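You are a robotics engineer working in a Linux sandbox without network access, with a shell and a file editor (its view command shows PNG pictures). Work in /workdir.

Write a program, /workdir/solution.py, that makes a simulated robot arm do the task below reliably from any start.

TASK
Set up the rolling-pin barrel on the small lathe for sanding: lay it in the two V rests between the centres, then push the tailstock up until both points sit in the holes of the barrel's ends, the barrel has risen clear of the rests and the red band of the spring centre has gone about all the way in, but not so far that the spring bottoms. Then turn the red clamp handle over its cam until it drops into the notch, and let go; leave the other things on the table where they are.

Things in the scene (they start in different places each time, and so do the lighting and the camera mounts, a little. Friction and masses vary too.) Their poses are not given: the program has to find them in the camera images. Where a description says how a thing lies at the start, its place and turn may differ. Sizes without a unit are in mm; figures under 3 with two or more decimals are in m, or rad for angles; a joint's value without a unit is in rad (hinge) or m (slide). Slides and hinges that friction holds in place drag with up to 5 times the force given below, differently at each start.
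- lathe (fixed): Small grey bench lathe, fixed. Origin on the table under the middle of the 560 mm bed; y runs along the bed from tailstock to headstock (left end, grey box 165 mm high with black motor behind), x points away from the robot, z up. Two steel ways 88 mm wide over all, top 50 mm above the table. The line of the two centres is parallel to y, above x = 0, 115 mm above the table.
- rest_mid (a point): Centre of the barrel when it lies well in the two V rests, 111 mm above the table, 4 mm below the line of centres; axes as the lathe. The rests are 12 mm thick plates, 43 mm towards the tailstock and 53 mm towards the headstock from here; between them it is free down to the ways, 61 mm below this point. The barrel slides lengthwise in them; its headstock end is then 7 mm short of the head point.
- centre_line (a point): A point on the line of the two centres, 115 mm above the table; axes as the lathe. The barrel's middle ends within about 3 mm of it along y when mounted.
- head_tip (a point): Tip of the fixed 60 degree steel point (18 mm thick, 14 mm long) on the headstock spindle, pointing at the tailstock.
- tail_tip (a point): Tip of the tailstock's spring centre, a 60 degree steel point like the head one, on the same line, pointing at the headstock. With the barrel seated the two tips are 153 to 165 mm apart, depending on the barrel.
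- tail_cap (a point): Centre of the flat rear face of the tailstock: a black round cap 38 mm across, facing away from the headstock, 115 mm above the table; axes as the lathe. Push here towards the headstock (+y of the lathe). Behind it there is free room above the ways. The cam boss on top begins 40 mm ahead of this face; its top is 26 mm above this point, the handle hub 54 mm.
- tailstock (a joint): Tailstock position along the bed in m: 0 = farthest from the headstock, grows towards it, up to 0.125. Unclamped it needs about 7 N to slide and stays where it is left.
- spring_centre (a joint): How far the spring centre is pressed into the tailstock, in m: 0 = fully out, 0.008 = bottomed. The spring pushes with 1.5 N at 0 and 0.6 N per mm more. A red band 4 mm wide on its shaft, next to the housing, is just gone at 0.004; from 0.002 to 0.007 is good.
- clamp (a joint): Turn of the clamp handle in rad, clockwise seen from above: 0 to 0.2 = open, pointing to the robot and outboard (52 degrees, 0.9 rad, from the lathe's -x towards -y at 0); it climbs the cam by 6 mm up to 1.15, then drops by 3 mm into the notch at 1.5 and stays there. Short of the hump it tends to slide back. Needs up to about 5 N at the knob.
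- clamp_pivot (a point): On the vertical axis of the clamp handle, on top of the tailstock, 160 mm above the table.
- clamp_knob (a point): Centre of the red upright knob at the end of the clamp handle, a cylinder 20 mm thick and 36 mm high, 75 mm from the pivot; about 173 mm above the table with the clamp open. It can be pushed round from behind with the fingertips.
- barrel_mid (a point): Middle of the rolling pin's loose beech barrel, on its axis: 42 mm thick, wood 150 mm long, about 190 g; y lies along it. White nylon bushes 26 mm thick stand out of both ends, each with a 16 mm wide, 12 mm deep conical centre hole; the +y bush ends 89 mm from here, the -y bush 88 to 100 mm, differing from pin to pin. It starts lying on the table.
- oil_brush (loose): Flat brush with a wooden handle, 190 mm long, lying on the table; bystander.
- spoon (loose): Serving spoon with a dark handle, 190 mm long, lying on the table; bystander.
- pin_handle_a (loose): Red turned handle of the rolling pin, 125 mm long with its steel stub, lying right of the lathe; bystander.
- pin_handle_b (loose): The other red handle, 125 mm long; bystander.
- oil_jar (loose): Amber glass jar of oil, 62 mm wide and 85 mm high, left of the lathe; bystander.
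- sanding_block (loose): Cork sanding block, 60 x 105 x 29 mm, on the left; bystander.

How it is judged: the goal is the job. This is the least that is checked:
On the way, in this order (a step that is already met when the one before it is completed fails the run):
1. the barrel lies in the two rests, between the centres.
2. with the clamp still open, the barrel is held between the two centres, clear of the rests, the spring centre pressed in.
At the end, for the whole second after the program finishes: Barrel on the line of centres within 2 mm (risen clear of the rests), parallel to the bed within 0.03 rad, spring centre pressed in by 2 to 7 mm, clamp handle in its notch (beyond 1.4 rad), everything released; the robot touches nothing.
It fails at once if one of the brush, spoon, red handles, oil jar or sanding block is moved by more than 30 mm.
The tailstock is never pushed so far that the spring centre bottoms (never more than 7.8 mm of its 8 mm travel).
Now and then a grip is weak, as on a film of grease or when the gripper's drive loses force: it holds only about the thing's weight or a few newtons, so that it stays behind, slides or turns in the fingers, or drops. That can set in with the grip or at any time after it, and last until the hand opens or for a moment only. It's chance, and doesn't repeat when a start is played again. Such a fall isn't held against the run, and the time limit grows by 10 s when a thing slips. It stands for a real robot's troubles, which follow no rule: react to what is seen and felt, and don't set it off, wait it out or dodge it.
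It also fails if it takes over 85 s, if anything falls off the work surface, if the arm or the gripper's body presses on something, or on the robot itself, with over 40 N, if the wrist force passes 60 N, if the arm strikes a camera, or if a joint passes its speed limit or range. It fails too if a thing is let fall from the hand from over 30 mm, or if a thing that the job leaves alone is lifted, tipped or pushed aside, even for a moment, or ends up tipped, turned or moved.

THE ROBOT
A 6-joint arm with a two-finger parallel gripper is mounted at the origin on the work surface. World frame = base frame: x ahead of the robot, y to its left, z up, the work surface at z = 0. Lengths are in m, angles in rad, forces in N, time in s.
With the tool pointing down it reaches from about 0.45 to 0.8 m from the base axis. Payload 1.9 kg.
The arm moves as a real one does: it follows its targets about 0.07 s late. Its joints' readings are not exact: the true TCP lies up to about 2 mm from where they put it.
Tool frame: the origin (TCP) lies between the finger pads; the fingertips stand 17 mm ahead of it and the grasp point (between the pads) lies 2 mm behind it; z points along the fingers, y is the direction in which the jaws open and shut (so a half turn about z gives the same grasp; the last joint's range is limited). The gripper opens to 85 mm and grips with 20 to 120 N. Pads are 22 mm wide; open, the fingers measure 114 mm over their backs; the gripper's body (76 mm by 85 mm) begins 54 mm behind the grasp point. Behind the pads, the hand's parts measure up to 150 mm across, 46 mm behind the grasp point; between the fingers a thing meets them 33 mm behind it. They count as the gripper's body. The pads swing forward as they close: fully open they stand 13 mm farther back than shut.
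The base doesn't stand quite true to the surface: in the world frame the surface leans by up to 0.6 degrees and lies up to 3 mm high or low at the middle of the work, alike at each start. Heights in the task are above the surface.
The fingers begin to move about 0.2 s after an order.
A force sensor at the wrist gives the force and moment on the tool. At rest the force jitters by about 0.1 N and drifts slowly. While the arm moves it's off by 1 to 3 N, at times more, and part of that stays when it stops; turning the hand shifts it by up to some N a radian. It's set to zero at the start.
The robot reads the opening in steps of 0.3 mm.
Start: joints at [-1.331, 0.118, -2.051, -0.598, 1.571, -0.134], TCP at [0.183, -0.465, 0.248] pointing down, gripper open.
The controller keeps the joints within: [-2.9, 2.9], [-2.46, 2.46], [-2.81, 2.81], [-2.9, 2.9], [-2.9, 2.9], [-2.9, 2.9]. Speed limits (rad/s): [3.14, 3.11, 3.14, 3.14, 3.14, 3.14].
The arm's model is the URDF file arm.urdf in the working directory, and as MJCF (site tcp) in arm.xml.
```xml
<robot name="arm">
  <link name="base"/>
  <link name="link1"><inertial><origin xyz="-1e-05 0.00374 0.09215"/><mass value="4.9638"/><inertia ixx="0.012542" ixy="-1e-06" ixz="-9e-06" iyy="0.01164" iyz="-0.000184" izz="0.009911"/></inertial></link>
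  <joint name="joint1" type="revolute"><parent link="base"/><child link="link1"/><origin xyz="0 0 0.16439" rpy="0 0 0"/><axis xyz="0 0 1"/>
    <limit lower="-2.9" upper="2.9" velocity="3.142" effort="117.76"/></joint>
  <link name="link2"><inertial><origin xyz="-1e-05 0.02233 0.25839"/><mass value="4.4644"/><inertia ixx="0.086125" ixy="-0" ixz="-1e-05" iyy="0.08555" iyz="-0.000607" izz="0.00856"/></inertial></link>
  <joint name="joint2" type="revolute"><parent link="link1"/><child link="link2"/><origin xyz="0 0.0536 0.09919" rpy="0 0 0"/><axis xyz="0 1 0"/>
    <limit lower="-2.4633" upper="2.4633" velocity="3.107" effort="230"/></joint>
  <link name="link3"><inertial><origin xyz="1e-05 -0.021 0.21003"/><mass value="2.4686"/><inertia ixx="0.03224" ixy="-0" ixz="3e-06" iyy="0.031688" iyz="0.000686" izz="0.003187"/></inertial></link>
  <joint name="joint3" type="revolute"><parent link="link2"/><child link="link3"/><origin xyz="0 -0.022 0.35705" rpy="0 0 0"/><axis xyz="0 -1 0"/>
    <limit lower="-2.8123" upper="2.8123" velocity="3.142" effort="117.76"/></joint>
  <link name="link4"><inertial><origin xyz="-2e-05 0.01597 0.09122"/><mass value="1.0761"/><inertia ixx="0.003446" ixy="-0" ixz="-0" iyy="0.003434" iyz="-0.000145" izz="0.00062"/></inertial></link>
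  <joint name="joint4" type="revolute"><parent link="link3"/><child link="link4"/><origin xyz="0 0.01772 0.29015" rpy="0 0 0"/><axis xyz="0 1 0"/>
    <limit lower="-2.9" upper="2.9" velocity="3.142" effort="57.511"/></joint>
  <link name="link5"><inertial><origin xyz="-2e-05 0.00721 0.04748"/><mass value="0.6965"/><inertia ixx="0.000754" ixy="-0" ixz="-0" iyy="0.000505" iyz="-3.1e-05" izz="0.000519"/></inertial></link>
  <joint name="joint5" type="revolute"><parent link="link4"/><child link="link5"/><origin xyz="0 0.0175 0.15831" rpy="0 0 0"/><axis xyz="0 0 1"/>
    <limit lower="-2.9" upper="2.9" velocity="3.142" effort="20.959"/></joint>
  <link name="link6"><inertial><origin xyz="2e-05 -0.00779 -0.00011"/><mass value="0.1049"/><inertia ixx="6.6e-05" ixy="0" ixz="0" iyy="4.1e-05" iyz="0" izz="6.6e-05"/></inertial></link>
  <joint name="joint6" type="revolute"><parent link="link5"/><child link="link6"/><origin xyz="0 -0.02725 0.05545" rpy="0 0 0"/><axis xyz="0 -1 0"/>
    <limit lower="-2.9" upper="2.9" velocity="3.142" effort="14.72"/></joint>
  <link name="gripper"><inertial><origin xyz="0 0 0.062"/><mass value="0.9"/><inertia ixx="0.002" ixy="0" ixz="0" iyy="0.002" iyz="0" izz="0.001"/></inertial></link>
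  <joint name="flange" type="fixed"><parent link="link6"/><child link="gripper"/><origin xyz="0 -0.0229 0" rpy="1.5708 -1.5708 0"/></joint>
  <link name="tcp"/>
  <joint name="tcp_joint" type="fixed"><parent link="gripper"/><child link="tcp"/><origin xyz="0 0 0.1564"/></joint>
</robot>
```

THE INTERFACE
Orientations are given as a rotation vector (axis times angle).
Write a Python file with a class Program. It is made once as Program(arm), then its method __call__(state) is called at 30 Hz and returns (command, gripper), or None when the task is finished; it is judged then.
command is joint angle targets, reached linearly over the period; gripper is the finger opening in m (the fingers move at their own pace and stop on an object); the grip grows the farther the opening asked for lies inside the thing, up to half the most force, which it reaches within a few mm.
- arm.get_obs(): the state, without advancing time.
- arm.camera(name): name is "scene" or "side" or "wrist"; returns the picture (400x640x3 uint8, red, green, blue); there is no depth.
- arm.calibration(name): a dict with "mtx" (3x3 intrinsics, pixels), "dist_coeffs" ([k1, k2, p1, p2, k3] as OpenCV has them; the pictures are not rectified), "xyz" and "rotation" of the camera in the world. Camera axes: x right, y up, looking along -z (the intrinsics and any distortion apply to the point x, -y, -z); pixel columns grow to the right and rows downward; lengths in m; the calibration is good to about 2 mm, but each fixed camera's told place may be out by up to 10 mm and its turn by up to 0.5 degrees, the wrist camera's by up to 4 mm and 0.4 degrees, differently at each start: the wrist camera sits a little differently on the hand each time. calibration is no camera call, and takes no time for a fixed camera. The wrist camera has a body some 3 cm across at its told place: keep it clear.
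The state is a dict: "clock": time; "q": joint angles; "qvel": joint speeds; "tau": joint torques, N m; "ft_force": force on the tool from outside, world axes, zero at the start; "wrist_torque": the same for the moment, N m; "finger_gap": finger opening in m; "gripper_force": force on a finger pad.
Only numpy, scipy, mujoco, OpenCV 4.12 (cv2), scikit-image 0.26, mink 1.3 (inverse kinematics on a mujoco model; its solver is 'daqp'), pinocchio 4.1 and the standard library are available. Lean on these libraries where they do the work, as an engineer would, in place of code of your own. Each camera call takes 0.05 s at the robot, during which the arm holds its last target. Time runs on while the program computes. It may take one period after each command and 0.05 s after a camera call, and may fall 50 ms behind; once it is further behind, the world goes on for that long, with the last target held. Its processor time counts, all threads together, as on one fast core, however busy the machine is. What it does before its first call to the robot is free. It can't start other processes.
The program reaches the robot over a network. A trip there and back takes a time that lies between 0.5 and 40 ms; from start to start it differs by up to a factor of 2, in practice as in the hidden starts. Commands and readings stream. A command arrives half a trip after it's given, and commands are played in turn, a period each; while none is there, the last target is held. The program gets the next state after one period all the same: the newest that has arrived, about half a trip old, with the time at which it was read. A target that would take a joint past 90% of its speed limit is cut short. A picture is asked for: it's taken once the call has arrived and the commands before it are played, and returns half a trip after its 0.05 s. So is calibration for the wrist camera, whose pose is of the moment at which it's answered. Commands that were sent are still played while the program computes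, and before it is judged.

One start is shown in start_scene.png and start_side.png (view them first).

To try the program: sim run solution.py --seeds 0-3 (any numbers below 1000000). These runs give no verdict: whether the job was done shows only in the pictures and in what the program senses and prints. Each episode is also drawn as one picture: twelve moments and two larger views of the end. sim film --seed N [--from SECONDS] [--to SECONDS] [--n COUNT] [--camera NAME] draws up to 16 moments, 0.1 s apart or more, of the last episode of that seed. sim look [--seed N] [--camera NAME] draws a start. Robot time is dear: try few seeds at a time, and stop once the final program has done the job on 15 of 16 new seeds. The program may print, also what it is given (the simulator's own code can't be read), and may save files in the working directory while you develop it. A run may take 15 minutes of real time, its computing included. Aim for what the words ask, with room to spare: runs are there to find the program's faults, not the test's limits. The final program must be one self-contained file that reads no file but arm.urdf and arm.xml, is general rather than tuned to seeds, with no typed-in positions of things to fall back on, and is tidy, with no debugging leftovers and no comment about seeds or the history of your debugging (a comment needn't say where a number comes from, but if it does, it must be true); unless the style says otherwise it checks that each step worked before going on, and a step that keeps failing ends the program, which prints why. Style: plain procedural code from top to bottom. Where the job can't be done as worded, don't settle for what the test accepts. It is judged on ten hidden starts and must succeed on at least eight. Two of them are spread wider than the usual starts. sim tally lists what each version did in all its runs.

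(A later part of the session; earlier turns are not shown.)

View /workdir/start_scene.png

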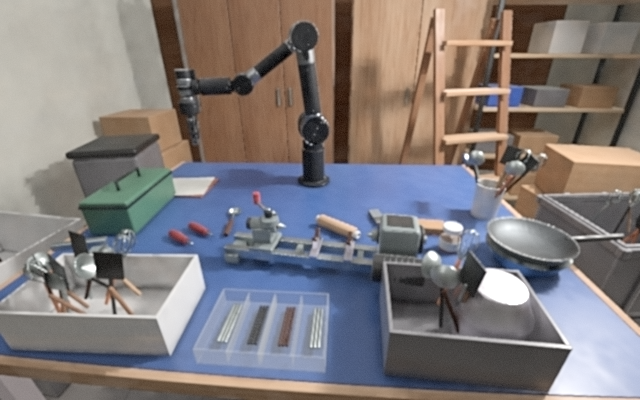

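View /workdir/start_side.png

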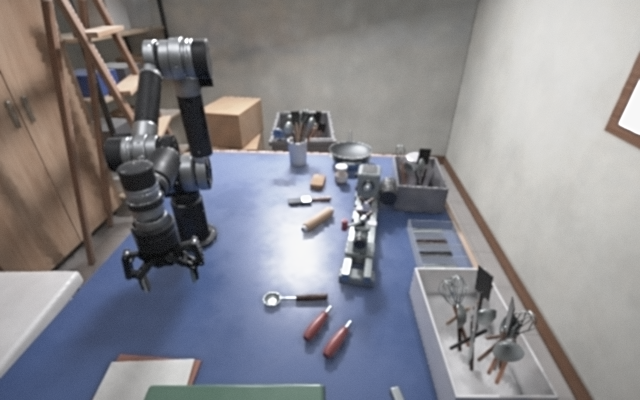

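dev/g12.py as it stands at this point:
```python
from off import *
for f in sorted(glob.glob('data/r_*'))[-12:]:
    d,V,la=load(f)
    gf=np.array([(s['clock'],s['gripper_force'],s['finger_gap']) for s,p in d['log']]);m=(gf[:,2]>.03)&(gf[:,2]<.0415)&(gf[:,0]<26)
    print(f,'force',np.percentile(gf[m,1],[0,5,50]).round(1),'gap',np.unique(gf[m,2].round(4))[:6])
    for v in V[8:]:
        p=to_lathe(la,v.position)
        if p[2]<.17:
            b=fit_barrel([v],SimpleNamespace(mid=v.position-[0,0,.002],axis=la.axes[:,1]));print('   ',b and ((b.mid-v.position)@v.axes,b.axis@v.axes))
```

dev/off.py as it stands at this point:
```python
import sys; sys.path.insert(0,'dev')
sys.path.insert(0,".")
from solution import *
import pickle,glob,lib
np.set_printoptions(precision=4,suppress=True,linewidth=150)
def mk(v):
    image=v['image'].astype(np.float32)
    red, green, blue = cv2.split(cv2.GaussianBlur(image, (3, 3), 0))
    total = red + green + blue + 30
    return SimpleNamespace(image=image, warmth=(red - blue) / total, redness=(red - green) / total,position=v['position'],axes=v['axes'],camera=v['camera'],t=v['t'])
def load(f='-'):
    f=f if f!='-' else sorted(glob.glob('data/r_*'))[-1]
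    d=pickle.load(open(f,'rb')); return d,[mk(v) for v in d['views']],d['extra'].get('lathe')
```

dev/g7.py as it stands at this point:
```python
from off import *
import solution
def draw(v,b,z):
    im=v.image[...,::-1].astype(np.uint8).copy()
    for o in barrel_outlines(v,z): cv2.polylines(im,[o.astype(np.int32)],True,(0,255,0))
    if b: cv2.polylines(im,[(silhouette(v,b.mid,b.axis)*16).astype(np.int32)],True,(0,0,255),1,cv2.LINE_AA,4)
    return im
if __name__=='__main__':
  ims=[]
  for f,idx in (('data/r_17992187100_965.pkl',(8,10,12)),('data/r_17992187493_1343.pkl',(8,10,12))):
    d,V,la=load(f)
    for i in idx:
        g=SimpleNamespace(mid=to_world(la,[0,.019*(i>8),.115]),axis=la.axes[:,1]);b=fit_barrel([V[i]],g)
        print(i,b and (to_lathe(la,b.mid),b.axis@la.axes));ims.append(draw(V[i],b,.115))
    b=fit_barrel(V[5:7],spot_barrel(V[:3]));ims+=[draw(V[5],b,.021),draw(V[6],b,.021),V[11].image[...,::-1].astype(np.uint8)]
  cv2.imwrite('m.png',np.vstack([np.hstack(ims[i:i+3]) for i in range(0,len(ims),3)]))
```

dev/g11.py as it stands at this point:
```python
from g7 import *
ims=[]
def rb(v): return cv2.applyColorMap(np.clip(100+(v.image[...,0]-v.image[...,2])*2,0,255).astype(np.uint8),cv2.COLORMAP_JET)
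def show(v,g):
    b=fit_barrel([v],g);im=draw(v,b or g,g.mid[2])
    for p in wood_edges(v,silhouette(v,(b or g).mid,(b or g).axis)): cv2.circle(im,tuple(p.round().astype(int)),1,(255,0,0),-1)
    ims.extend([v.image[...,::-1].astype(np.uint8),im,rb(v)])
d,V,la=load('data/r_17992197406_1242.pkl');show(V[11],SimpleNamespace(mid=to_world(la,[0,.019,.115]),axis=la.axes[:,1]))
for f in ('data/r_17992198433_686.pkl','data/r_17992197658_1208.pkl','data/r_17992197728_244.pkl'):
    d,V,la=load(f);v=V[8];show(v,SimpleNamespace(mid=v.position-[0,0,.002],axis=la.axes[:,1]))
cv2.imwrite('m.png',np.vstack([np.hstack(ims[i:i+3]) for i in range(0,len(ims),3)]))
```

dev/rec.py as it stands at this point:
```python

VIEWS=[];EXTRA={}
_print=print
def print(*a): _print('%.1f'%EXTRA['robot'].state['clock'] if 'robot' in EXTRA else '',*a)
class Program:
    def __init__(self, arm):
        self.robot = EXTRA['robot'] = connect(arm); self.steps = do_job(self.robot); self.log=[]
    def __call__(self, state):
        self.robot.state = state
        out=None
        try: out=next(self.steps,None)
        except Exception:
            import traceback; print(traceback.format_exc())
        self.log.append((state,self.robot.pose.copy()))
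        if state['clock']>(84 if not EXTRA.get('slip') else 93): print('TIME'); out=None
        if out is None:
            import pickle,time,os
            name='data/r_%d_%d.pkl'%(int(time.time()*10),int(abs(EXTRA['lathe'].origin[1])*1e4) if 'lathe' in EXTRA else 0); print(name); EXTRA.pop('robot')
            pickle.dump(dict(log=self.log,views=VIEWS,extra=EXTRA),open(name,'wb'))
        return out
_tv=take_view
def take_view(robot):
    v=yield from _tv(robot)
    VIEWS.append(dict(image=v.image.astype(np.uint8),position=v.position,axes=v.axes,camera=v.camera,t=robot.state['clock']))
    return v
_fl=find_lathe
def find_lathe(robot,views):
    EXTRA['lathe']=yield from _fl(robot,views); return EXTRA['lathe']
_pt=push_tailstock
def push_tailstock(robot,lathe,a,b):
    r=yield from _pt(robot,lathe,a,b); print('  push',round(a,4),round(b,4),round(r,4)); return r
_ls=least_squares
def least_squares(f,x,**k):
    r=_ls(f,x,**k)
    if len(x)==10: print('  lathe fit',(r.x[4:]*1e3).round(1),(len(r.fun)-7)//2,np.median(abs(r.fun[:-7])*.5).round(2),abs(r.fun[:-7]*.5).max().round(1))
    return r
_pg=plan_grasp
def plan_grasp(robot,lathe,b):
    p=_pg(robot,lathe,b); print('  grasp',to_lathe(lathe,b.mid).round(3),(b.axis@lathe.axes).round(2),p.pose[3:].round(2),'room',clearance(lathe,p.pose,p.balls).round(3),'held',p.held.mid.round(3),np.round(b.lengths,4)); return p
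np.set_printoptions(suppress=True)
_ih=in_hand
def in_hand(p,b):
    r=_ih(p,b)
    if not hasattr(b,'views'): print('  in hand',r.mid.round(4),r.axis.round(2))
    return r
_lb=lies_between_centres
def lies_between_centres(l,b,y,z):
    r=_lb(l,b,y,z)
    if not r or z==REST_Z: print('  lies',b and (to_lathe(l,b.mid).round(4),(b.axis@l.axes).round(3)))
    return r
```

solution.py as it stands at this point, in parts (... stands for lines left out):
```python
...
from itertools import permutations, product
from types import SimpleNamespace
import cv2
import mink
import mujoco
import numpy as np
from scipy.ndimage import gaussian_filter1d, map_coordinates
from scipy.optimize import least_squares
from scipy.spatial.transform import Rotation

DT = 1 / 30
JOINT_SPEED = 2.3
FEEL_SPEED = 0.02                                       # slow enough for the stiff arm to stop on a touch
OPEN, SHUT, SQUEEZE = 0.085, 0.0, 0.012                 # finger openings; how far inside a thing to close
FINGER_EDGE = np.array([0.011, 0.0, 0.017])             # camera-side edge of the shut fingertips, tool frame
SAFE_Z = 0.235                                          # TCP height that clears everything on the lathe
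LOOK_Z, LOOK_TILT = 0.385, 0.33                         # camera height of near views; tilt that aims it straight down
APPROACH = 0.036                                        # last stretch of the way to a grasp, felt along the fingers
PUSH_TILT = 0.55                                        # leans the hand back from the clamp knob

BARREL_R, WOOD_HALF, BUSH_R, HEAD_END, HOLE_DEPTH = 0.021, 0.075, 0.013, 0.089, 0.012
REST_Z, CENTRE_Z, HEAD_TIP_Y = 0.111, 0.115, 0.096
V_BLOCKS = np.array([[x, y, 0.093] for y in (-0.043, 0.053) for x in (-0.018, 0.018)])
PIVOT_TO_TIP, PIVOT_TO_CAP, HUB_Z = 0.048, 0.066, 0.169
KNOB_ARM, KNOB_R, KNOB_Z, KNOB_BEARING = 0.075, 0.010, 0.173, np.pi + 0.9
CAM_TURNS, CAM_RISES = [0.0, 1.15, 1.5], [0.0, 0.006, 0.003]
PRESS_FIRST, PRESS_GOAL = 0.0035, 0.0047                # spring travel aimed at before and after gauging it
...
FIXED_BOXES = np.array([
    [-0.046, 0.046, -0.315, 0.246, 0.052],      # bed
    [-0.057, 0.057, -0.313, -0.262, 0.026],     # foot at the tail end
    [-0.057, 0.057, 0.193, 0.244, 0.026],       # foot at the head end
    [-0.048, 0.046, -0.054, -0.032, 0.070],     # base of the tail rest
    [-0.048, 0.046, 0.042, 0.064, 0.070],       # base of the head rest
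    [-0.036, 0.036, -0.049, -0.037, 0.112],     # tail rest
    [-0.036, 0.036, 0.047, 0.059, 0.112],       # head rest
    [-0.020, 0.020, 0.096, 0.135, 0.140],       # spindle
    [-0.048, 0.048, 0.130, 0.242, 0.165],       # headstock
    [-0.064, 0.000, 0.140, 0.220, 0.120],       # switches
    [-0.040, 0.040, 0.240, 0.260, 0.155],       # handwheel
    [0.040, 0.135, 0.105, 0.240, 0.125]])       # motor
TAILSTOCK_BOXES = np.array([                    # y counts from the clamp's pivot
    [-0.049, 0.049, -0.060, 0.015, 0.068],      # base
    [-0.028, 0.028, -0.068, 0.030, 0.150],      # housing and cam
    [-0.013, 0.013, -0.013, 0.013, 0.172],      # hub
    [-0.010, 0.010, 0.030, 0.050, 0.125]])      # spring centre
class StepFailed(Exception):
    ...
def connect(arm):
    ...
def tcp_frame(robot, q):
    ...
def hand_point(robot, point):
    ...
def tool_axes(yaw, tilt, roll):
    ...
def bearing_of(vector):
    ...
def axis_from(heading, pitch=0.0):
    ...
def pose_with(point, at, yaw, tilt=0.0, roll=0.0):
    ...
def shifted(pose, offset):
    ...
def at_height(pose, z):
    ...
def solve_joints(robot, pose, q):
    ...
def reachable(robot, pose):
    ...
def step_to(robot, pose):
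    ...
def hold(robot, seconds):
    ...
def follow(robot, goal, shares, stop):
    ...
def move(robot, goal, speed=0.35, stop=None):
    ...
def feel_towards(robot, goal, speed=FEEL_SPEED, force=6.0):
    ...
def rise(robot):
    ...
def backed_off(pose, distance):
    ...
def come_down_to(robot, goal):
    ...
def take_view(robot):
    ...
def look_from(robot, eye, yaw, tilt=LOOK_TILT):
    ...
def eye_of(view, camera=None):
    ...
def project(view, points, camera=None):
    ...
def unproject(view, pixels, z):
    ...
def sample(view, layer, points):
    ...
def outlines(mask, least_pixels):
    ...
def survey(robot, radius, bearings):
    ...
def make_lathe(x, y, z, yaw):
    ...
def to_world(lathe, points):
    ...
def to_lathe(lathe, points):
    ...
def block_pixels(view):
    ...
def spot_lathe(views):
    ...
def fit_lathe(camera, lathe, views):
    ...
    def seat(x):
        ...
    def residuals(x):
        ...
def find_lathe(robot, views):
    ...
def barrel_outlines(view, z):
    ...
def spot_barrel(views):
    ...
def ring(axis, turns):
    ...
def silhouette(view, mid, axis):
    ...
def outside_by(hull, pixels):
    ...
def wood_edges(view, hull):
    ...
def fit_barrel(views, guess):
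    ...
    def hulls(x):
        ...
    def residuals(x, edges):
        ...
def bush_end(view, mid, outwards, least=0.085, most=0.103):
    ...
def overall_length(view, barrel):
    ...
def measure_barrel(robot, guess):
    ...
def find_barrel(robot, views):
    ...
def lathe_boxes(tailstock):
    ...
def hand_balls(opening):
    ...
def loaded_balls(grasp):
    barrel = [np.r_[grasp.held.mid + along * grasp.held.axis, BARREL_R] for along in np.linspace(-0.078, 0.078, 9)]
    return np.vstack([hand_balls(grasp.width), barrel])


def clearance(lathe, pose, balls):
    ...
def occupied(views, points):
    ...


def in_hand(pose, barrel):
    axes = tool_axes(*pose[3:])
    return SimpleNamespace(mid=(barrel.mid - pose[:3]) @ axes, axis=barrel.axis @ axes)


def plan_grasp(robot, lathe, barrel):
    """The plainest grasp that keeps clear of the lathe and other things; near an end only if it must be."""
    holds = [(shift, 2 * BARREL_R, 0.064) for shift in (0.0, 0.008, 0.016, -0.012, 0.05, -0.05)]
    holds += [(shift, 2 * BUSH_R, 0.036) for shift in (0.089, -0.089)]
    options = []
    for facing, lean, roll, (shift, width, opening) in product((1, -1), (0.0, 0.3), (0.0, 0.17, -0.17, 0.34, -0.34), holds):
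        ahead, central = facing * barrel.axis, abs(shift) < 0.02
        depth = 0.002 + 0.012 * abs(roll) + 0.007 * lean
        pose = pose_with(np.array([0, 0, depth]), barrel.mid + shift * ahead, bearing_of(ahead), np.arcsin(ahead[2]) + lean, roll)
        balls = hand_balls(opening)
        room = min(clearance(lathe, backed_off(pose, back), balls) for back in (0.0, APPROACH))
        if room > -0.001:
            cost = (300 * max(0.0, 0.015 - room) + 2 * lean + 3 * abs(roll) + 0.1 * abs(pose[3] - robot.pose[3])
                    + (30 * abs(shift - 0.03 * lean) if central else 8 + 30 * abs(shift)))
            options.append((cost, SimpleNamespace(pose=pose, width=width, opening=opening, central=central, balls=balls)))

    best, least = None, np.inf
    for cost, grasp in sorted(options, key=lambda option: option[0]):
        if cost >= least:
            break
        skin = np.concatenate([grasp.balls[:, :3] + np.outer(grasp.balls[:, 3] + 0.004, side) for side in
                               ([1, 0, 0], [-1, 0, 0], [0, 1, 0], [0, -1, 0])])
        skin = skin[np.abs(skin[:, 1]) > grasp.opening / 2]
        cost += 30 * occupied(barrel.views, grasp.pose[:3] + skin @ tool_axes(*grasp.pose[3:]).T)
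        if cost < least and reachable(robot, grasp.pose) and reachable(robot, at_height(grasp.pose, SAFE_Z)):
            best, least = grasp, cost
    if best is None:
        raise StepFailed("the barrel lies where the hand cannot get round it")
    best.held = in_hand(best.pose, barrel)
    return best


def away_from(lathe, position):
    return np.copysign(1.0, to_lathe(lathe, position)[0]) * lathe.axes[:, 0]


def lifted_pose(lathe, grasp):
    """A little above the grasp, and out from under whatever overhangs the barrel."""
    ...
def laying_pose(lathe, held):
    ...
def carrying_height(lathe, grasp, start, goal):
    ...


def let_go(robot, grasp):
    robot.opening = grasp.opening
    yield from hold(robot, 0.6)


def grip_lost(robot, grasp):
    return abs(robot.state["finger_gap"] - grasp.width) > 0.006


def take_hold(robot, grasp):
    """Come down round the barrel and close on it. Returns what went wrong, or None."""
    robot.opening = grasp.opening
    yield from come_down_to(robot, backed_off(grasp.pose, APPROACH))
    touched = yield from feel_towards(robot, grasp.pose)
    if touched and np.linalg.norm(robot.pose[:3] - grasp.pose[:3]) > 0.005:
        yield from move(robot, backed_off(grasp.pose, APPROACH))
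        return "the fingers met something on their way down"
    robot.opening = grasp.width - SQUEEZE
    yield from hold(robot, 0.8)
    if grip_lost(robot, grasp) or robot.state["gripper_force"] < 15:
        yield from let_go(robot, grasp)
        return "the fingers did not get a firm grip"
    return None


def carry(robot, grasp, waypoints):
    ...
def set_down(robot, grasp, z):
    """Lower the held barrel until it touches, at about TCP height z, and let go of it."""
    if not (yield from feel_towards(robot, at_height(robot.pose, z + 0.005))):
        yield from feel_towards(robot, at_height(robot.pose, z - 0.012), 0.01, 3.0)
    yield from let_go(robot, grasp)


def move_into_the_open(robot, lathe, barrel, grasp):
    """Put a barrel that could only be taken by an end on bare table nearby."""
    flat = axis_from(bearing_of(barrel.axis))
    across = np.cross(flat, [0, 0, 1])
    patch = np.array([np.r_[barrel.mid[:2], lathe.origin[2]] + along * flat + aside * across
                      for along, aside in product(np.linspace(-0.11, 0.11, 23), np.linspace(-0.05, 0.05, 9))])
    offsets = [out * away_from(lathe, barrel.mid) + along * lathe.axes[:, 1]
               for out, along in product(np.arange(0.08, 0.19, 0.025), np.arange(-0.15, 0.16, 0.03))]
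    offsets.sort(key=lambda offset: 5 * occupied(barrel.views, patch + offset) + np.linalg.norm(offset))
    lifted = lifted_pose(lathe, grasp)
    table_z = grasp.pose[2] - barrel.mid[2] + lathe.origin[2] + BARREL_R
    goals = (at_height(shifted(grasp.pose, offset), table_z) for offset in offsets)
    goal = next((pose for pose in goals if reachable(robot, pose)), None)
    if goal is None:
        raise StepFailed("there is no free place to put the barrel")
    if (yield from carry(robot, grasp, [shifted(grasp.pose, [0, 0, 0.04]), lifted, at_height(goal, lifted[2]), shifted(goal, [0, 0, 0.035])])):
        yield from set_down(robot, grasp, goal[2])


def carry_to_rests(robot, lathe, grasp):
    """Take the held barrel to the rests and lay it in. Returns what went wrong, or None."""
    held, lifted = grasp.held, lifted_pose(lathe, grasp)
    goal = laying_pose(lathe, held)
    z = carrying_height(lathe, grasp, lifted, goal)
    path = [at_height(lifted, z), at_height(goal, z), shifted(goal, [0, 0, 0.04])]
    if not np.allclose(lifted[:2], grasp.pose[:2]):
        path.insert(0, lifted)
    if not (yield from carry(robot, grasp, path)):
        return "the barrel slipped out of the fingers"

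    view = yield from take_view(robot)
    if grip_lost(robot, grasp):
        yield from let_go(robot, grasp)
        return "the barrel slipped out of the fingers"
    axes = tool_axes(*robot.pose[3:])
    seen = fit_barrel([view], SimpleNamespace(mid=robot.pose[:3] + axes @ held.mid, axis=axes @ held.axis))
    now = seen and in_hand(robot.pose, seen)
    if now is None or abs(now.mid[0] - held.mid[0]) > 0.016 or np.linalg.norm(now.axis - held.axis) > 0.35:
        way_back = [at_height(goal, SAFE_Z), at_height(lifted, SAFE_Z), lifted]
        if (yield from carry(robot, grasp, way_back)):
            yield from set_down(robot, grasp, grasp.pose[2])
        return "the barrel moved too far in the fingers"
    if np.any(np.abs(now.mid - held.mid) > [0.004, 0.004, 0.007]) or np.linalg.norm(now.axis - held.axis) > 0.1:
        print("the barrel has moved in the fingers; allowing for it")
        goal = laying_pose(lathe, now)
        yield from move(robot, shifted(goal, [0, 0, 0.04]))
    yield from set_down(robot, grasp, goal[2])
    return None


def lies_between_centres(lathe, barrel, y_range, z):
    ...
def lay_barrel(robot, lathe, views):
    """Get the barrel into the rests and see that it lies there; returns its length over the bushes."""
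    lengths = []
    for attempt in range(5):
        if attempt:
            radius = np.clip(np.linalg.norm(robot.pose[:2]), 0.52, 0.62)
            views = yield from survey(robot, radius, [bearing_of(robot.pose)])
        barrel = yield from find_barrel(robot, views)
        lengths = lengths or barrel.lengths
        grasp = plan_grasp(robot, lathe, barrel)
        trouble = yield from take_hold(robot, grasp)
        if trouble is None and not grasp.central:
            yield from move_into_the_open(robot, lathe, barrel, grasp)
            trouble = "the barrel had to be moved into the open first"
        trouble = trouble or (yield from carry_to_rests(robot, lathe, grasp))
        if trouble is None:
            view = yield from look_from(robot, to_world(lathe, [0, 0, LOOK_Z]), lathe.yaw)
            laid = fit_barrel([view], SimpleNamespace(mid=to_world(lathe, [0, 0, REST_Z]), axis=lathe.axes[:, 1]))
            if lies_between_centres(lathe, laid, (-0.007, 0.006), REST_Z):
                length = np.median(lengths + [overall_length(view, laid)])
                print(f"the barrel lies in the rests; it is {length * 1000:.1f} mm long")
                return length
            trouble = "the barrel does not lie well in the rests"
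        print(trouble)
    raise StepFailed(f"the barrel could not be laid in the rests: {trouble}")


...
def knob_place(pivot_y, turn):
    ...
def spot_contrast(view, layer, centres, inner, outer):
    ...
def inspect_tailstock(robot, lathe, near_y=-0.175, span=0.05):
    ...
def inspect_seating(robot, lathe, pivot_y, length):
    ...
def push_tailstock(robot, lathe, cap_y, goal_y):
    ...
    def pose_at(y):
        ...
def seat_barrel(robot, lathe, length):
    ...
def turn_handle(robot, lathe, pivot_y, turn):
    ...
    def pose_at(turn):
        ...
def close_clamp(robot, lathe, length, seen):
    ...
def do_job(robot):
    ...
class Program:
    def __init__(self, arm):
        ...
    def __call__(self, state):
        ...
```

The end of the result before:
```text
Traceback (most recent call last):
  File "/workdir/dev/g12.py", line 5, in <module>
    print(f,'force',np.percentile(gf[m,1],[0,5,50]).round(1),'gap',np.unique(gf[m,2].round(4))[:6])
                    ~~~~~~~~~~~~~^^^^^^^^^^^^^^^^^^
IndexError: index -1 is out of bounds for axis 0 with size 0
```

```bash
cd /workdir; sed -i 's/\[-12:\]/[-10:]/' dev/g12.py; python dev/g12.py; python - <<'E'
import pickle,numpy as np
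d=pickle.load(open('data/r_17992197658_1208.pkl','rb'))
for s,p in d['log'][::3]:
    if 15<s['clock']<24: print(round(s['clock'],2),round(s['finger_gap'],4),round(s['gripper_force'],1),s['ft_force'].round(1),p[2].round(4))
E
```

```text
data/r_17992195808_721.pkl force [0. 0. 0.] gap [0.03   0.0303 0.0327 0.0335 0.0359 0.0362]
data/r_17992196366_1679.pkl force [ 0.   0.  60.5] gap [0.03   0.0306 0.0316 0.0348 0.0364 0.037 ]
    (array([ 0.0109, -0.0001,  0.0089]), array([-0.9494, -0.0028, -0.3141]))
data/r_17992197406_1242.pkl force [ 0.  60.6 60.6] gap [0.0343 0.0397 0.0402]
    (array([-0.0026, -0.0005,  0.0033]), array([-0.9994,  0.0038, -0.0347]))
data/r_17992197658_1208.pkl force [15.  60.6 64.8] gap [0.0397 0.0399 0.0402 0.041  0.0413]
    (array([-0.0007, -0.001 ,  0.0119]), array([-0.998 ,  0.0084, -0.0619]))
data/r_17992197728_244.pkl force [ 0.  60.5 60.6] gap [0.033  0.0383 0.0402 0.041 ]
    (array([-0.0025, -0.0004,  0.0044]), array([-0.9996,  0.0001, -0.0284]))
data/r_17992197750_281.pkl force [ 0.  60.5 60.7] gap [0.0343 0.0397 0.0402]
    (array([-0.0021, -0.0003,  0.0038]), array([0.9999, 0.0001, 0.015 ]))
data/r_17992198433_686.pkl force [30.4 60.7 64.7] gap [0.0399 0.0402 0.0405 0.0407 0.041 ]
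    (array([-0.0038, -0.0003,  0.0074]), array([ 0.9979, -0.0087, -0.0635]))
    (array([-0.0016, -0.0009, -0.0004]), array([0.9992, 0.0062, 0.0405]))
    (array([-0.0019, -0.001 , -0.0012]), array([1.    , 0.0027, 0.0095]))
    (array([-0.0037, -0.0003,  0.0092]), array([ 0.9974, -0.0091, -0.0708]))
data/r_17992198537_763.pkl force [ 0.  60.6 60.7] gap [0.0343 0.0397 0.0402]
    (array([-0.0022,  0.    ,  0.0035]), array([-1.    , -0.0011, -0.0007]))
data/r_17992198610_1297.pkl force [59.9 60.6 60.7] gap [0.0402]
    (array([ 0.0113, -0.0004,  0.0022]), array([ 1.    , -0.0037, -0.006 ]))
data/r_17992198620_1108.pkl force [38.  60.7 60.8] gap [0.0402 0.0407]
    (array([-0.0005,  0.0002,  0.0037]), array([-0.9998,  0.0008, -0.0196]))
15.1 0.0641 0.0 [-0.4 -0.4  0. ] 0.0259
15.2 0.0616 0.0 [-0.4 -0.4  0. ] 0.0259
15.3 0.0472 0.0 [-0.3 -0.5  0.1] 0.0259
15.4 0.0402 60.7 [-0.5 -0.4  0.6] 0.0259
15.5 0.0402 60.7 [-0.4 -0.5  0.8] 0.0259
15.6 0.0402 60.7 [-0.3 -0.5  0.8] 0.0259
15.7 0.0402 60.7 [-0.4 -0.6  0.7] 0.0259
15.8 0.0402 60.7 [-0.5 -0.5  0.8] 0.0334
15.9 0.0402 60.6 [-0.4 -0.  -3.6] 0.0546
16.0 0.0402 60.6 [-1.5 -2.5 -2.4] 0.0863
16.1 0.0402 60.6 [-1.4  0.  -2.3] 0.1238
16.2 0.0402 60.6 [-0.6 -0.1 -3.4] 0.1613
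16.3 0.0402 60.6 [-0.5  1.3 -2.8] 0.193
16.4 0.0402 60.6 [-0.5  1.  -0.6] 0.2142
16.5 0.0402 60.6 [-1.1  0.4 -0.5] 0.2217
16.6 0.0402 60.6 [-0.5 -0.8 -0.3] 0.2217
16.7 0.0402 60.6 [-0.7 -1.  -1.4] 0.2217
16.8 0.0402 60.6 [-0.6 -0.9 -2.2] 0.2217
16.9 0.0402 60.6 [-1.1 -0.8 -2.2] 0.2217
17.0 0.0402 60.6 [-0.7 -0.9 -0.9] 0.2217
17.1 0.0402 60.6 [-0.3  0.3 -1.3] 0.2217
17.2 0.0402 60.6 [-1.6  0.4 -2.8] 0.2217
17.3 0.0402 60.6 [-1.9 -0.4 -2.5] 0.2217
17.4 0.0402 60.6 [-1.8 -0.7 -1.8] 0.2217
17.5 0.0402 60.6 [-0.9 -1.8 -2.9] 0.2217
17.6 0.0402 60.6 [ 0.1 -0.7 -0.8] 0.2217
17.7 0.0402 60.6 [ 0.1  0.7 -1.6] 0.2217
17.8 0.0402 60.6 [ 0.  -0.1 -2.1] 0.2217
17.9 0.0402 60.6 [-0.7  0.2 -1.5] 0.2217
18.0 0.0402 60.6 [-1.8 -1.1 -0.4] 0.2217
18.1 0.0402 60.6 [-0.7 -0.2 -2.3] 0.2217
18.2 0.0402 60.6 [-0.4 -0.1 -2.9] 0.2217
18.3 0.0402 60.6 [-0.5  0.7 -1.7] 0.2217
18.4 0.0402 60.6 [ 0.7 -0.8 -2.2] 0.2217
18.5 0.0402 60.6 [ 1.3  0.7 -2. ] 0.2217
18.6 0.0402 60.6 [-0.6  0.7 -2.7] 0.2217
18.7 0.0402 60.6 [ 1.   0.4 -1.6] 0.2217
18.8 0.0402 60.6 [-0.2  0.5 -1.7] 0.2217
18.9 0.0402 60.6 [-0.4  1.4 -1.7] 0.2217
19.0 0.0402 60.6 [ 0.2 -0.3 -1.7] 0.2178
19.1 0.0402 60.6 [-0.6 -0.2 -2. ] 0.1998
19.2 0.0402 60.6 [-0.1 -0.4  0.8] 0.1756
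19.3 0.0413 16.2 [ 0.4 -0.1 -1.2] 0.1576
19.4 0.0397 64.8 [ 0.8  0.2 -2.9] 0.1537
19.5 0.0397 64.8 [ 0.2 -0.2 -3.9] 0.1537
19.6 0.0397 64.9 [ 0.4  0.  -1.5] 0.1537
19.79 0.0397 64.9 [-0.1 -0.2 -1.6] 0.1558
19.89 0.0397 64.9 [ 0.4 -0.4 -1.9] 0.1628
19.99 0.0397 65.0 [-0.5 -0.1 -2.1] 0.1649
20.09 0.0397 65.0 [ 0.3  0.6 -0.5] 0.1649
20.19 0.0397 65.0 [ 0.1 -0.1 -1.7] 0.1642
20.29 0.0397 65.0 [ 0.2 -0.1 -1.9] 0.1622
20.39 0.0397 65.0 [ 0.2  0.  -1.7] 0.1602
20.49 0.0397 65.0 [ 0.4  0.1 -1.1] 0.1582
20.59 0.0397 65.0 [ 0.4 -0.2 -1.4] 0.1563
20.69 0.0397 65.0 [-0.1 -0.  -1.6] 0.1543
20.79 0.0397 65.0 [ 0.2 -0.1 -1.5] 0.1523
20.89 0.0397 65.0 [ 0.4 -0.3 -1.5] 0.1503
20.99 0.0397 65.0 [ 0.3  0.2 -1.6] 0.1483
21.09 0.0397 65.0 [ 0.3 -0.3 -1.9] 0.1464
21.19 0.0397 65.0 [ 0.2 -0.3 -1.4] 0.1444
21.29 0.0397 65.0 [ 0.2 -0.2 -1.6] 0.1424
21.39 0.0397 65.0 [ 0.1 -0.3 -1.7] 0.1404
21.49 0.0397 65.0 [ 0.1  0.1 -1.9] 0.1384
21.59 0.0397 65.0 [ 0.3 -0.1 -1.8] 0.1365
21.69 0.0397 65.0 [ 0.2 -0.3 -1.5] 0.1345
21.79 0.0397 65.0 [ 0.1  0.  -2. ] 0.1325
21.89 0.0397 65.0 [-0.1  0.  -1.8] 0.1305
21.99 0.0397 65.0 [ 0.6 -0.2 -1.6] 0.1299
22.09 0.0397 65.0 [ 0.3 -0.1 -1.8] 0.1299
22.19 0.0397 65.0 [ 0.1 -0.3 -1.8] 0.1292
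22.29 0.0397 65.0 [ 0.3 -0.  -1.3] 0.1282
22.39 0.0397 65.0 [ 0.4 -0.2 -1.3] 0.1272
22.49 0.0397 65.0 [ 0.3  0.  -1.5] 0.1262
22.59 0.0397 65.0 [ 0.4 -0.4 -1.7] 0.1252
22.69 0.0397 65.0 [-0.  -0.2 -1.8] 0.1242
22.79 0.0397 65.0 [-0.   0.2 -1.5] 0.1232
22.89 0.0397 65.0 [ 0.2  0.1 -1.6] 0.1222
22.99 0.0397 65.0 [ 0.3  0.  -1.5] 0.1212
23.09 0.0397 65.0 [ 0.1 -0.  -1.6] 0.1202
23.19 0.0397 65.0 [-0.2  0.3 -1.1] 0.1192
23.29 0.0399 66.6 [-13.7  -1.1  12.9] 0.1212
23.39 0.0399 66.5 [-13.2  -1.1  12.7] 0.1212
23.49 0.0399 66.5 [-13.2  -1.   12.7] 0.1212
23.59 0.0517 0.0 [ 0.  -0.4 -0.1] 0.1212
23.69 0.0638 0.0 [ 0.1 -0.2  0. ] 0.1212
23.79 0.0641 0.0 [-0.1  0.   0.2] 0.1212
23.89 0.0641 0.0 [ 0.1 -0.1  0.1] 0.125
23.99 0.0641 0.0 [ 0.4  0.7 -0.2] 0.1438
```

```bash
cd /workdir; for x in "1.5 13" "1.9 14" "2.2 16" "2.3 18" "2.4 5" "1.7 7"; do set -- $x; (cat solution.py dev/rec.py dev/drop.py; echo "DELAY=$1"; printf 'def seat_barrel(r,l,n):\n    raise StepFailed("(test ends here)")\n    yield\n') > dev/d.py; sim run dev/d.py --seeds $2 | grep -v "lathe fit\|1 run\|printed\|rests at"; done
```

```text
seed 13: ran (35.43 s, 0.32 s of it while the program computed)
  peaks (forces smoothed over 0.04 s; joint_speed as a share of its limit): {'wrist_N': 19.77, 'joint_speed': 0.68}
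    10.6   grasp [-0.145 -0.108  0.019] [-0.61 -0.79 -0.01] [0.84 0.01 0.  ] room 0.039 held [-0.    -0.     0.002] [0.1862 0.1862]
    15.8   LOOSEN at [-0.144 -0.108  0.181]
    17.2 the barrel slipped out of the fingers
    20.5   grasp [-0.152 -0.118  0.018] [-0.74 -0.67  0.01] [ 0.67 -0.01  0.  ] room 0.035 held [-0.    -0.     0.002] [0.1865 0.1867]
    28.0   in hand [-0.0028 -0.0003  0.0036] [-1.    0.   -0.02]
    34.0   lies (array([-0.0003,  0.001 ,  0.1074]), array([0.002, 1.   , 0.012]))
    34.0 the barrel lies in the rests; it is 186.2 mm long
    34.0 stopped: (test ends here)
    34.0 data/r_17992200275_1242.pkl
seed 13 drawn, picture: /workdir/pics/film_33_13.png
seed 14: ran (36.6 s, 0.32 s of it while the program computed)
  peaks (forces smoothed over 0.04 s; joint_speed as a share of its limit): {'wrist_N': 9.02, 'joint_speed': 0.72}
    11.0   grasp [-0.253 -0.143  0.021] [-0.93  0.36 -0.02] [-0.26  0.02  0.  ] room 0.097 held [-0.     0.     0.002] [0.1862 0.186 ]
    16.5   LOOSEN at [-0.143 -0.081  0.181]
    17.9 the barrel slipped out of the fingers
    21.6   grasp [-0.127 -0.002  0.019] [0.58 0.82 0.  ] [-2.08 -0.    0.  ] room 0.023 held [-0.008  0.     0.002] [0.187  0.1867]
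    28.9   in hand [-0.0121 -0.0002  0.005 ] [-1.   -0.01  0.01]
    28.9 the barrel has moved in the fingers; allowing for it
    35.1   lies (array([-0.0004, -0.0039,  0.1088]), array([ 0.003,  1.   , -0.007]))
    35.1 the barrel lies in the rests; it is 186.2 mm long
    35.1 stopped: (test ends here)
    35.1 data/r_17992200749_244.pkl
seed 14 drawn, picture: /workdir/pics/film_34_14.png
seed 16: ran (36.9 s, 0.29 s of it while the program computed)
  peaks (forces smoothed over 0.04 s; joint_speed as a share of its limit): {'wrist_N': 16.89, 'joint_speed': 0.69}
    11.0   grasp [-0.171 -0.056  0.022] [ 0.98 -0.21  0.02] [-0.26  0.02  0.  ] room 0.047 held [-0.     0.     0.002] [0.1887 0.1885]
    16.9   LOOSEN at [-0.064 -0.021  0.181]
    18.3 the barrel slipped out of the fingers
    22.3   grasp [-0.157  0.169  0.021] [ 1.   -0.04  0.  ] [-0.08  0.3   0.  ] room 0.033 held [-0.008  0.     0.002] [0.189  0.1887]
    29.9   in hand [-0.0088 -0.0011  0.0058] [ 0.96 -0.    0.28]
    35.5   lies (array([-0.0005,  0.0001,  0.1103]), array([ 0.001,  1.   , -0.023]))
    35.5 the barrel lies in the rests; it is 188.7 mm long
    35.5 stopped: (test ends here)
    35.5 data/r_17992201215_281.pkl
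seed 16 drawn, picture: /workdir/pics/film_35_16.png
seed 18: ran (35.46 s, 0.32 s of it while the program computed)
  peaks (forces smoothed over 0.04 s; joint_speed as a share of its limit): {'wrist_N': 22.42, 'joint_speed': 0.68}
    11.2   grasp [-0.193  0.208  0.021] [-1.    0.03 -0.01] [-0.16  0.01  0.  ] room 0.028 held [ 0.    -0.     0.002] [0.1842 0.1845]
    17.3   LOOSEN at [-0.046  0.05   0.201]
    18.7 the barrel slipped out of the fingers
    22.7   grasp [0.    0.006 0.111] [0. 1. 0.] [ 1.44  0.   -0.17] room 0.029 held [-0.    -0.     0.004] [0.184  0.1842]
    28.4   in hand [-0.0032 -0.0004  0.0073] [ 1.   -0.   -0.02]
    34.0   lies (array([-0.0004, -0.0004,  0.1093]), array([0.   , 1.   , 0.005]))
    34.0 the barrel lies in the rests; it is 184.5 mm long
    34.0 stopped: (test ends here)
    34.0 data/r_17992201686_763.pkl
seed 18 drawn, picture: /workdir/pics/film_36_18.png
seed 5: ran (36.46 s, 0.29 s of it while the program computed)
  peaks (forces smoothed over 0.04 s; joint_speed as a share of its limit): {'wrist_N': 6.32, 'joint_speed': 0.67}
    10.8   grasp [-0.108 -0.411  0.023] [0.98 0.18 0.03] [0.12 0.03 0.  ] room 0.071 held [-0.     0.     0.002] [0.1812 0.1807]
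    16.9   LOOSEN at [-0.06  -0.23   0.235]
    18.3 the barrel slipped out of the fingers
    21.6   grasp [-0.148 -0.145  0.021] [ 0.98 -0.18  0.01] [-0.24  0.31 -0.17] room 0.043 held [-0.015 -0.     0.001] [0.1817 0.1812]
    28.4   in hand [-0.0182 -0.0003  0.012 ] [ 0.97 -0.    0.25]
    28.4 the barrel has moved in the fingers; allowing for it
    35.1   lies (array([ 0.0004, -0.0005,  0.1084]), array([0.   , 1.   , 0.009]))
    35.1 the barrel lies in the rests; it is 181.2 mm long
    35.1 stopped: (test ends here)
    35.1 data/r_17992202144_1204.pkl
seed 5 drawn, picture: /workdir/pics/film_37_5.png
seed 7: ran (35.62 s, 0.34 s of it while the program computed)
  peaks (forces smoothed over 0.04 s; joint_speed as a share of its limit): {'wrist_N': 18.26, 'joint_speed': 0.71}
    11.0   grasp [-0.167  0.153  0.021] [ 0.79 -0.61  0.01] [-0.74  0.01  0.  ] room 0.036 held [ 0.    -0.     0.002] [0.1812 0.1815]
    16.5 the fingers did not get a firm grip
    20.2   grasp [-0.166  0.154  0.02 ] [ 0.79 -0.61  0.01] [-0.73  0.01  0.  ] room 0.034 held [-0.    -0.     0.002] [0.182  0.1817]
    28.5   in hand [-0.0002 -0.0006  0.001 ] [1.   0.   0.03]
    34.2   lies (array([-0.0003,  0.0014,  0.1092]), array([-0.   ,  1.   , -0.013]))
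    34.2 the barrel lies in the rests; it is 181.5 mm long
    34.2 stopped: (test ends here)
    34.2 data/r_17992202592_1390.pkl
seed 7 drawn, picture: /workdir/pics/film_38_7.png
```

```bash
cd /workdir; cat > dev/g13.py <<'E'
from off import *
import solution
class A:
    def get_obs(s): return dict(q=[-1.331, 0.118, -2.051, -0.598, 1.571, -0.134])
    def calibration(s,n): return dict(mtx=np.eye(3),rotation=[0,0,0],xyz=np.zeros(3),dist_coeffs=np.zeros(5))
robot=connect(A());robot.pose[3]=0
solution.occupied=lambda v,p:0
la=make_lathe(.62,.08,0,0);la.boxes=lathe_boxes(SimpleNamespace(pivot_y=-.183,turn=.1))
for a in (0,.05,.1,.2,.3,.4,.5,.7):
    row=''
    for y in np.arange(-.3,.26,.03):
        x=-.044-.021-.075*np.sin(a)
        if y-.075<-.262 and a<.2 or y+.075>.193 and a<.2: x-=.01
        b=SimpleNamespace(mid=to_world(la,[x,y,.021]),axis=axis_from(np.pi/2+a),views=[])
        try: g=plan_grasp(robot,la,b);row+='C' if g.central else 'w' if g.width>.03 else 'b'
        except StepFailed: row+='.'
    print(a,row)
E
python dev/g13.py
```

```text
0 wbbb..........bbbbw
0.05 wbbbbbbbbbbb..bbbbw
0.1 wbbbbbbbbbbb..bbbbC
0.2 wbbbbbbbbbbbw.bbbbC
0.3 CCbCCCCCCCCCCCCbbCC
0.4 CCCCCCCCCCCCCCCbwCC
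0.5 CCCCCCCCCCCCCCCCCCC
0.7 CCCCCCCCCCCCCCCCCCC
```

```bash
cd /workdir; python - <<'E'
s=open('solution.py').read()
def rep(a,b):
    global s
    assert s.count(a)==1,(s.count(a),a); s=s.replace(a,b)
rep('''    now = seen and in_hand(robot.pose, seen)
''','''    now = seen and in_hand(robot.pose, seen)
    if now is not None:
        now.mid[0] += 0.002     # from this close the bush hides part of the wood's end, which makes it look short
''')
open('solution.py','w').write(s)
E
cat > dev/stage.py <<'E'

_lay=lay_barrel
def lay_barrel(robot,lathe,views):
    b=yield from find_barrel(robot,views); g=plan_grasp(robot,lathe,b); yield from take_hold(robot,g)
    goal=pose_with(g.held.mid,to_world(lathe,[-.125,YY,.021]),lathe.yaw+np.sign(g.pose[3])*np.pi/2)
    yield from carry(robot,g,[shifted(g.pose,[0,0,.04]),shifted(goal,[0,0,.04])]); yield from set_down(robot,g,goal[2])
    yield from rise(robot); robot.opening=SHUT
    p=lambda x: pose_with(np.zeros(3),to_world(lathe,[x,YY,.03]),lathe.yaw+np.pi/2,0,-.3)
    yield from come_down_to(robot,p(-.175)); yield from feel_towards(robot,p(-.085),0.03,8); yield from move(robot,p(-.13))
    views=yield from survey(robot,.55,[0.0]); print('staged')
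    yield from _lay(robot,lathe,views)
    raise StepFailed('(test ends here)')
E
(cat solution.py dev/rec.py dev/stage.py; echo "YY=-0.09") > dev/d.py; sim run dev/d.py --seeds 9
```

```text
seed 9: ran (30.86 s, 0.28 s of it while the program computed)
  peaks (forces smoothed over 0.04 s; joint_speed as a share of its limit): {'wrist_N': 32.84, 'joint_speed': 0.71}
  printed:
    7.3   lathe fit [-0.2 -2.7  0.2 -2.7  3.  -6.7] 20 0.23 1.6
    7.3 rests at [0.633 0.075 0.003], lathe turned 0.084 rad
    10.5   grasp [-0.133 -0.145  0.02 ] [0.45 0.89 0.  ] [1.19 0.   0.  ] room 0.02 held [0.    0.    0.002] [0.178  0.1782]
    27.5 staged
    29.4 stopped: the barrel lies where the hand cannot get round it
    29.4 data/r_17992203511_746.pkl
seed 9 drawn, picture: /workdir/pics/film_39_9.png
1 run
```

```bash
cd /workdir; cat > dev/g14.py <<'E'
from g7 import *
d,V,la=load('data/r_17992203511_746.pkl')
b=fit_barrel(V[-2:],spot_barrel(V[-3:-2]));print(to_lathe(la,b.mid),b.axis@la.axes)
cv2.imwrite('m.png',np.hstack([draw(v,b,.021) for v in V[-2:]]))
E
python dev/g14.py
```

View /workdir/m.png

```text
[-0.0654 -0.0901  0.0183] [0.0085 0.9999 0.0117]
```

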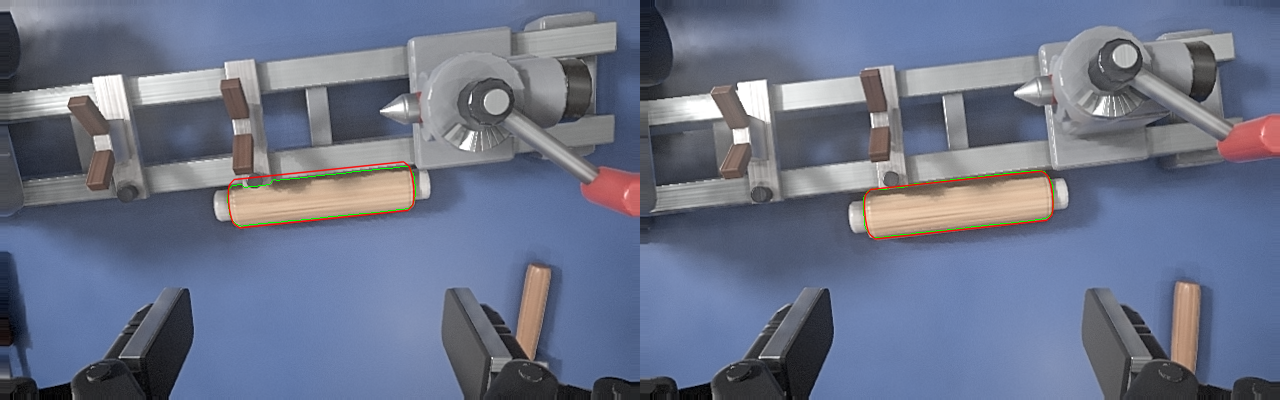

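```bash
cd /workdir; python - <<'E'
s=open('solution.py').read()
def rep(a,b):
    global s
    assert s.count(a)==1,(s.count(a),a); s=s.replace(a,b)
def between(a,b,new):
    global s
    i=s.index(a);j=s.index(b,i);s=s[:i]+new+s[j:]
rep("OPEN, SHUT, SQUEEZE = 0.085, 0.0, 0.012                 # finger openings; how far inside a thing to close\n",
    "OPEN, GRIP, SHUT = 0.085, 0.030, 0.0                    # finger openings\n")
between("def plan_grasp(","def away_from",'''def plan_grasp(robot, lathe, barrel):
    """The plainest grasp near the barrel's middle that keeps clear of the lathe and other things, or None."""
    options = []
    for facing, lean, roll, shift, opening in product(
            (1, -1), (0.0, 0.3), (0.0, 0.17, -0.17, 0.34, -0.34), (0.0, 0.008, 0.016, -0.012), (0.064, 0.054)):
        ahead = facing * barrel.axis
        depth = 0.002 + 0.012 * abs(roll) + 0.007 * lean
        pose = pose_with([0, 0, depth], barrel.mid + shift * ahead, bearing_of(ahead), np.arcsin(ahead[2]) + lean, roll)
        room = min(clearance(lathe, backed_off(pose, back), hand_balls(opening)) for back in (0.0, APPROACH))
        if room > 0:
            cost = (300 * max(0.0, 0.015 - room) + 2 * lean + 3 * abs(roll) + 30 * abs(shift - 0.03 * lean)
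                    + 150 * (0.064 - opening) + 0.1 * abs(pose[3] - robot.pose[3]))
            options.append((cost, pose, opening))

    best, least = None, np.inf
    for cost, pose, opening in sorted(options, key=lambda option: option[0]):
        if cost >= least:
            break
        balls = hand_balls(opening)
        skin = np.concatenate([balls[:, :3] + np.outer(balls[:, 3] + 0.004, side)
                               for side in ([1, 0, 0], [-1, 0, 0], [0, 1, 0], [0, -1, 0])])
        skin = skin[np.abs(skin[:, 1]) > opening / 2]
        cost += 30 * occupied(barrel.views, pose[:3] + skin @ tool_axes(*pose[3:]).T)
        if cost < least and reachable(robot, pose) and reachable(robot, at_height(pose, SAFE_Z)):
            best, least = SimpleNamespace(pose=pose, opening=opening, held=in_hand(pose, barrel)), cost
    return best


''')
rep("hand_balls(grasp.width)","hand_balls(2 * BARREL_R)")
rep('''def grip_lost(robot, grasp):
    return abs(robot.state["finger_gap"] - grasp.width) > 0.006''','''def grip_lost(robot):
    return abs(robot.state["finger_gap"] - 2 * BARREL_R) > 0.006''')
s=s.replace("grip_lost(robot, grasp)","grip_lost(robot)")
rep("grasp.width - SQUEEZE","GRIP")
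between("def move_into_the_open(","def carry_to_rests",'''def roll_clear(robot, lathe, barrel):
    """Roll a barrel that lies close against the lathe away from it, under the edge of the shut fingertips."""
    away = axis_from(bearing_of(barrel.axis) + np.pi / 2)
    away *= np.sign(away @ away_from(lathe, barrel.mid))
    turns = np.arange(-0.35, 0.6, 0.3 * DT)
    track = barrel.mid + BARREL_R * (np.outer(turns - turns[0] + np.sin(turns), away) + np.outer(np.cos(turns), [0, 0, 1]))
    starts = []
    for side, along in product((1, -1), (0.0, 0.03, -0.03, 0.05, -0.05)):
        edge, yaw = [0.0, 0.006 * side, FINGER_EDGE[2]], bearing_of(away) + side * np.pi / 2
        pose = pose_with(edge, track[0] + along * barrel.axis, yaw, 0.0, 0.5 * side)
        room = clearance(lathe, pose, hand_balls(SHUT))
        if room > 0 and reachable(robot, pose):
            starts.append((room - 0.01 * abs(along), pose))
    if not starts:
        raise StepFailed("the barrel lies where the hand cannot get at it")
    start = max(starts, key=lambda option: option[0])[1]

    robot.opening = SHUT
    yield from come_down_to(robot, shifted(start, [0, 0, 0.02]))
    rest = yield from hold(robot, 0.2)
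    if not (yield from feel_towards(robot, shifted(start, [0, 0, -0.008]), 0.012, 3.0)):
        return
    height = robot.pose[2] - start[2] - 0.001
    for point in track:
        pressing = robot.state["ft_force"][2] - rest[2]
        if np.linalg.norm(robot.state["ft_force"] - rest) > 30:
            break
        height += 0.00025 * (pressing - 7.0) * DT
        yield from step_to(robot, shifted(start, point - track[0] + [0, 0, height]))


''')
rep('''        trouble = yield from take_hold(robot, grasp)
        if trouble is None and not grasp.central:
            yield from move_into_the_open(robot, lathe, barrel, grasp)
            trouble = "the barrel had to be moved into the open first"
        trouble = trouble or (yield from carry_to_rests(robot, lathe, grasp))
''','''        if grasp is None:
            yield from roll_clear(robot, lathe, barrel)
            trouble = "the barrel lay too close to the lathe for the fingers"
        else:
            trouble = (yield from take_hold(robot, grasp)) or (yield from carry_to_rests(robot, lathe, grasp))
''')
open('solution.py','w').write(s)
s=open('dev/rec.py').read()
rep("p=_pg(robot,lathe,b); print(","p=_pg(robot,lathe,b)\n    if p is None: print('  no grasp',to_lathe(lathe,b.mid).round(3),(b.axis@lathe.axes).round(2)); return p\n    print(")
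rep("p.pose,p.balls).round(3)","p.pose,hand_balls(p.opening)).round(3),p.opening")
open('dev/rec.py','w').write(s)
E
python - <<'E'
import sys;sys.path.insert(0,'dev')
from off import *
for side in (1,-1):
    away=np.array([-1.,0,0]);M=tool_axes(bearing_of(away)+side*np.pi/2,0,.5*side);print(M[:,2],M@[0,.006*side,0])
E
```

```text
[ 0.4794 -0.     -0.8776] [-0.0053  0.     -0.0029]
[ 0.4794 -0.     -0.8776] [-0.0053  0.     -0.0029]
```

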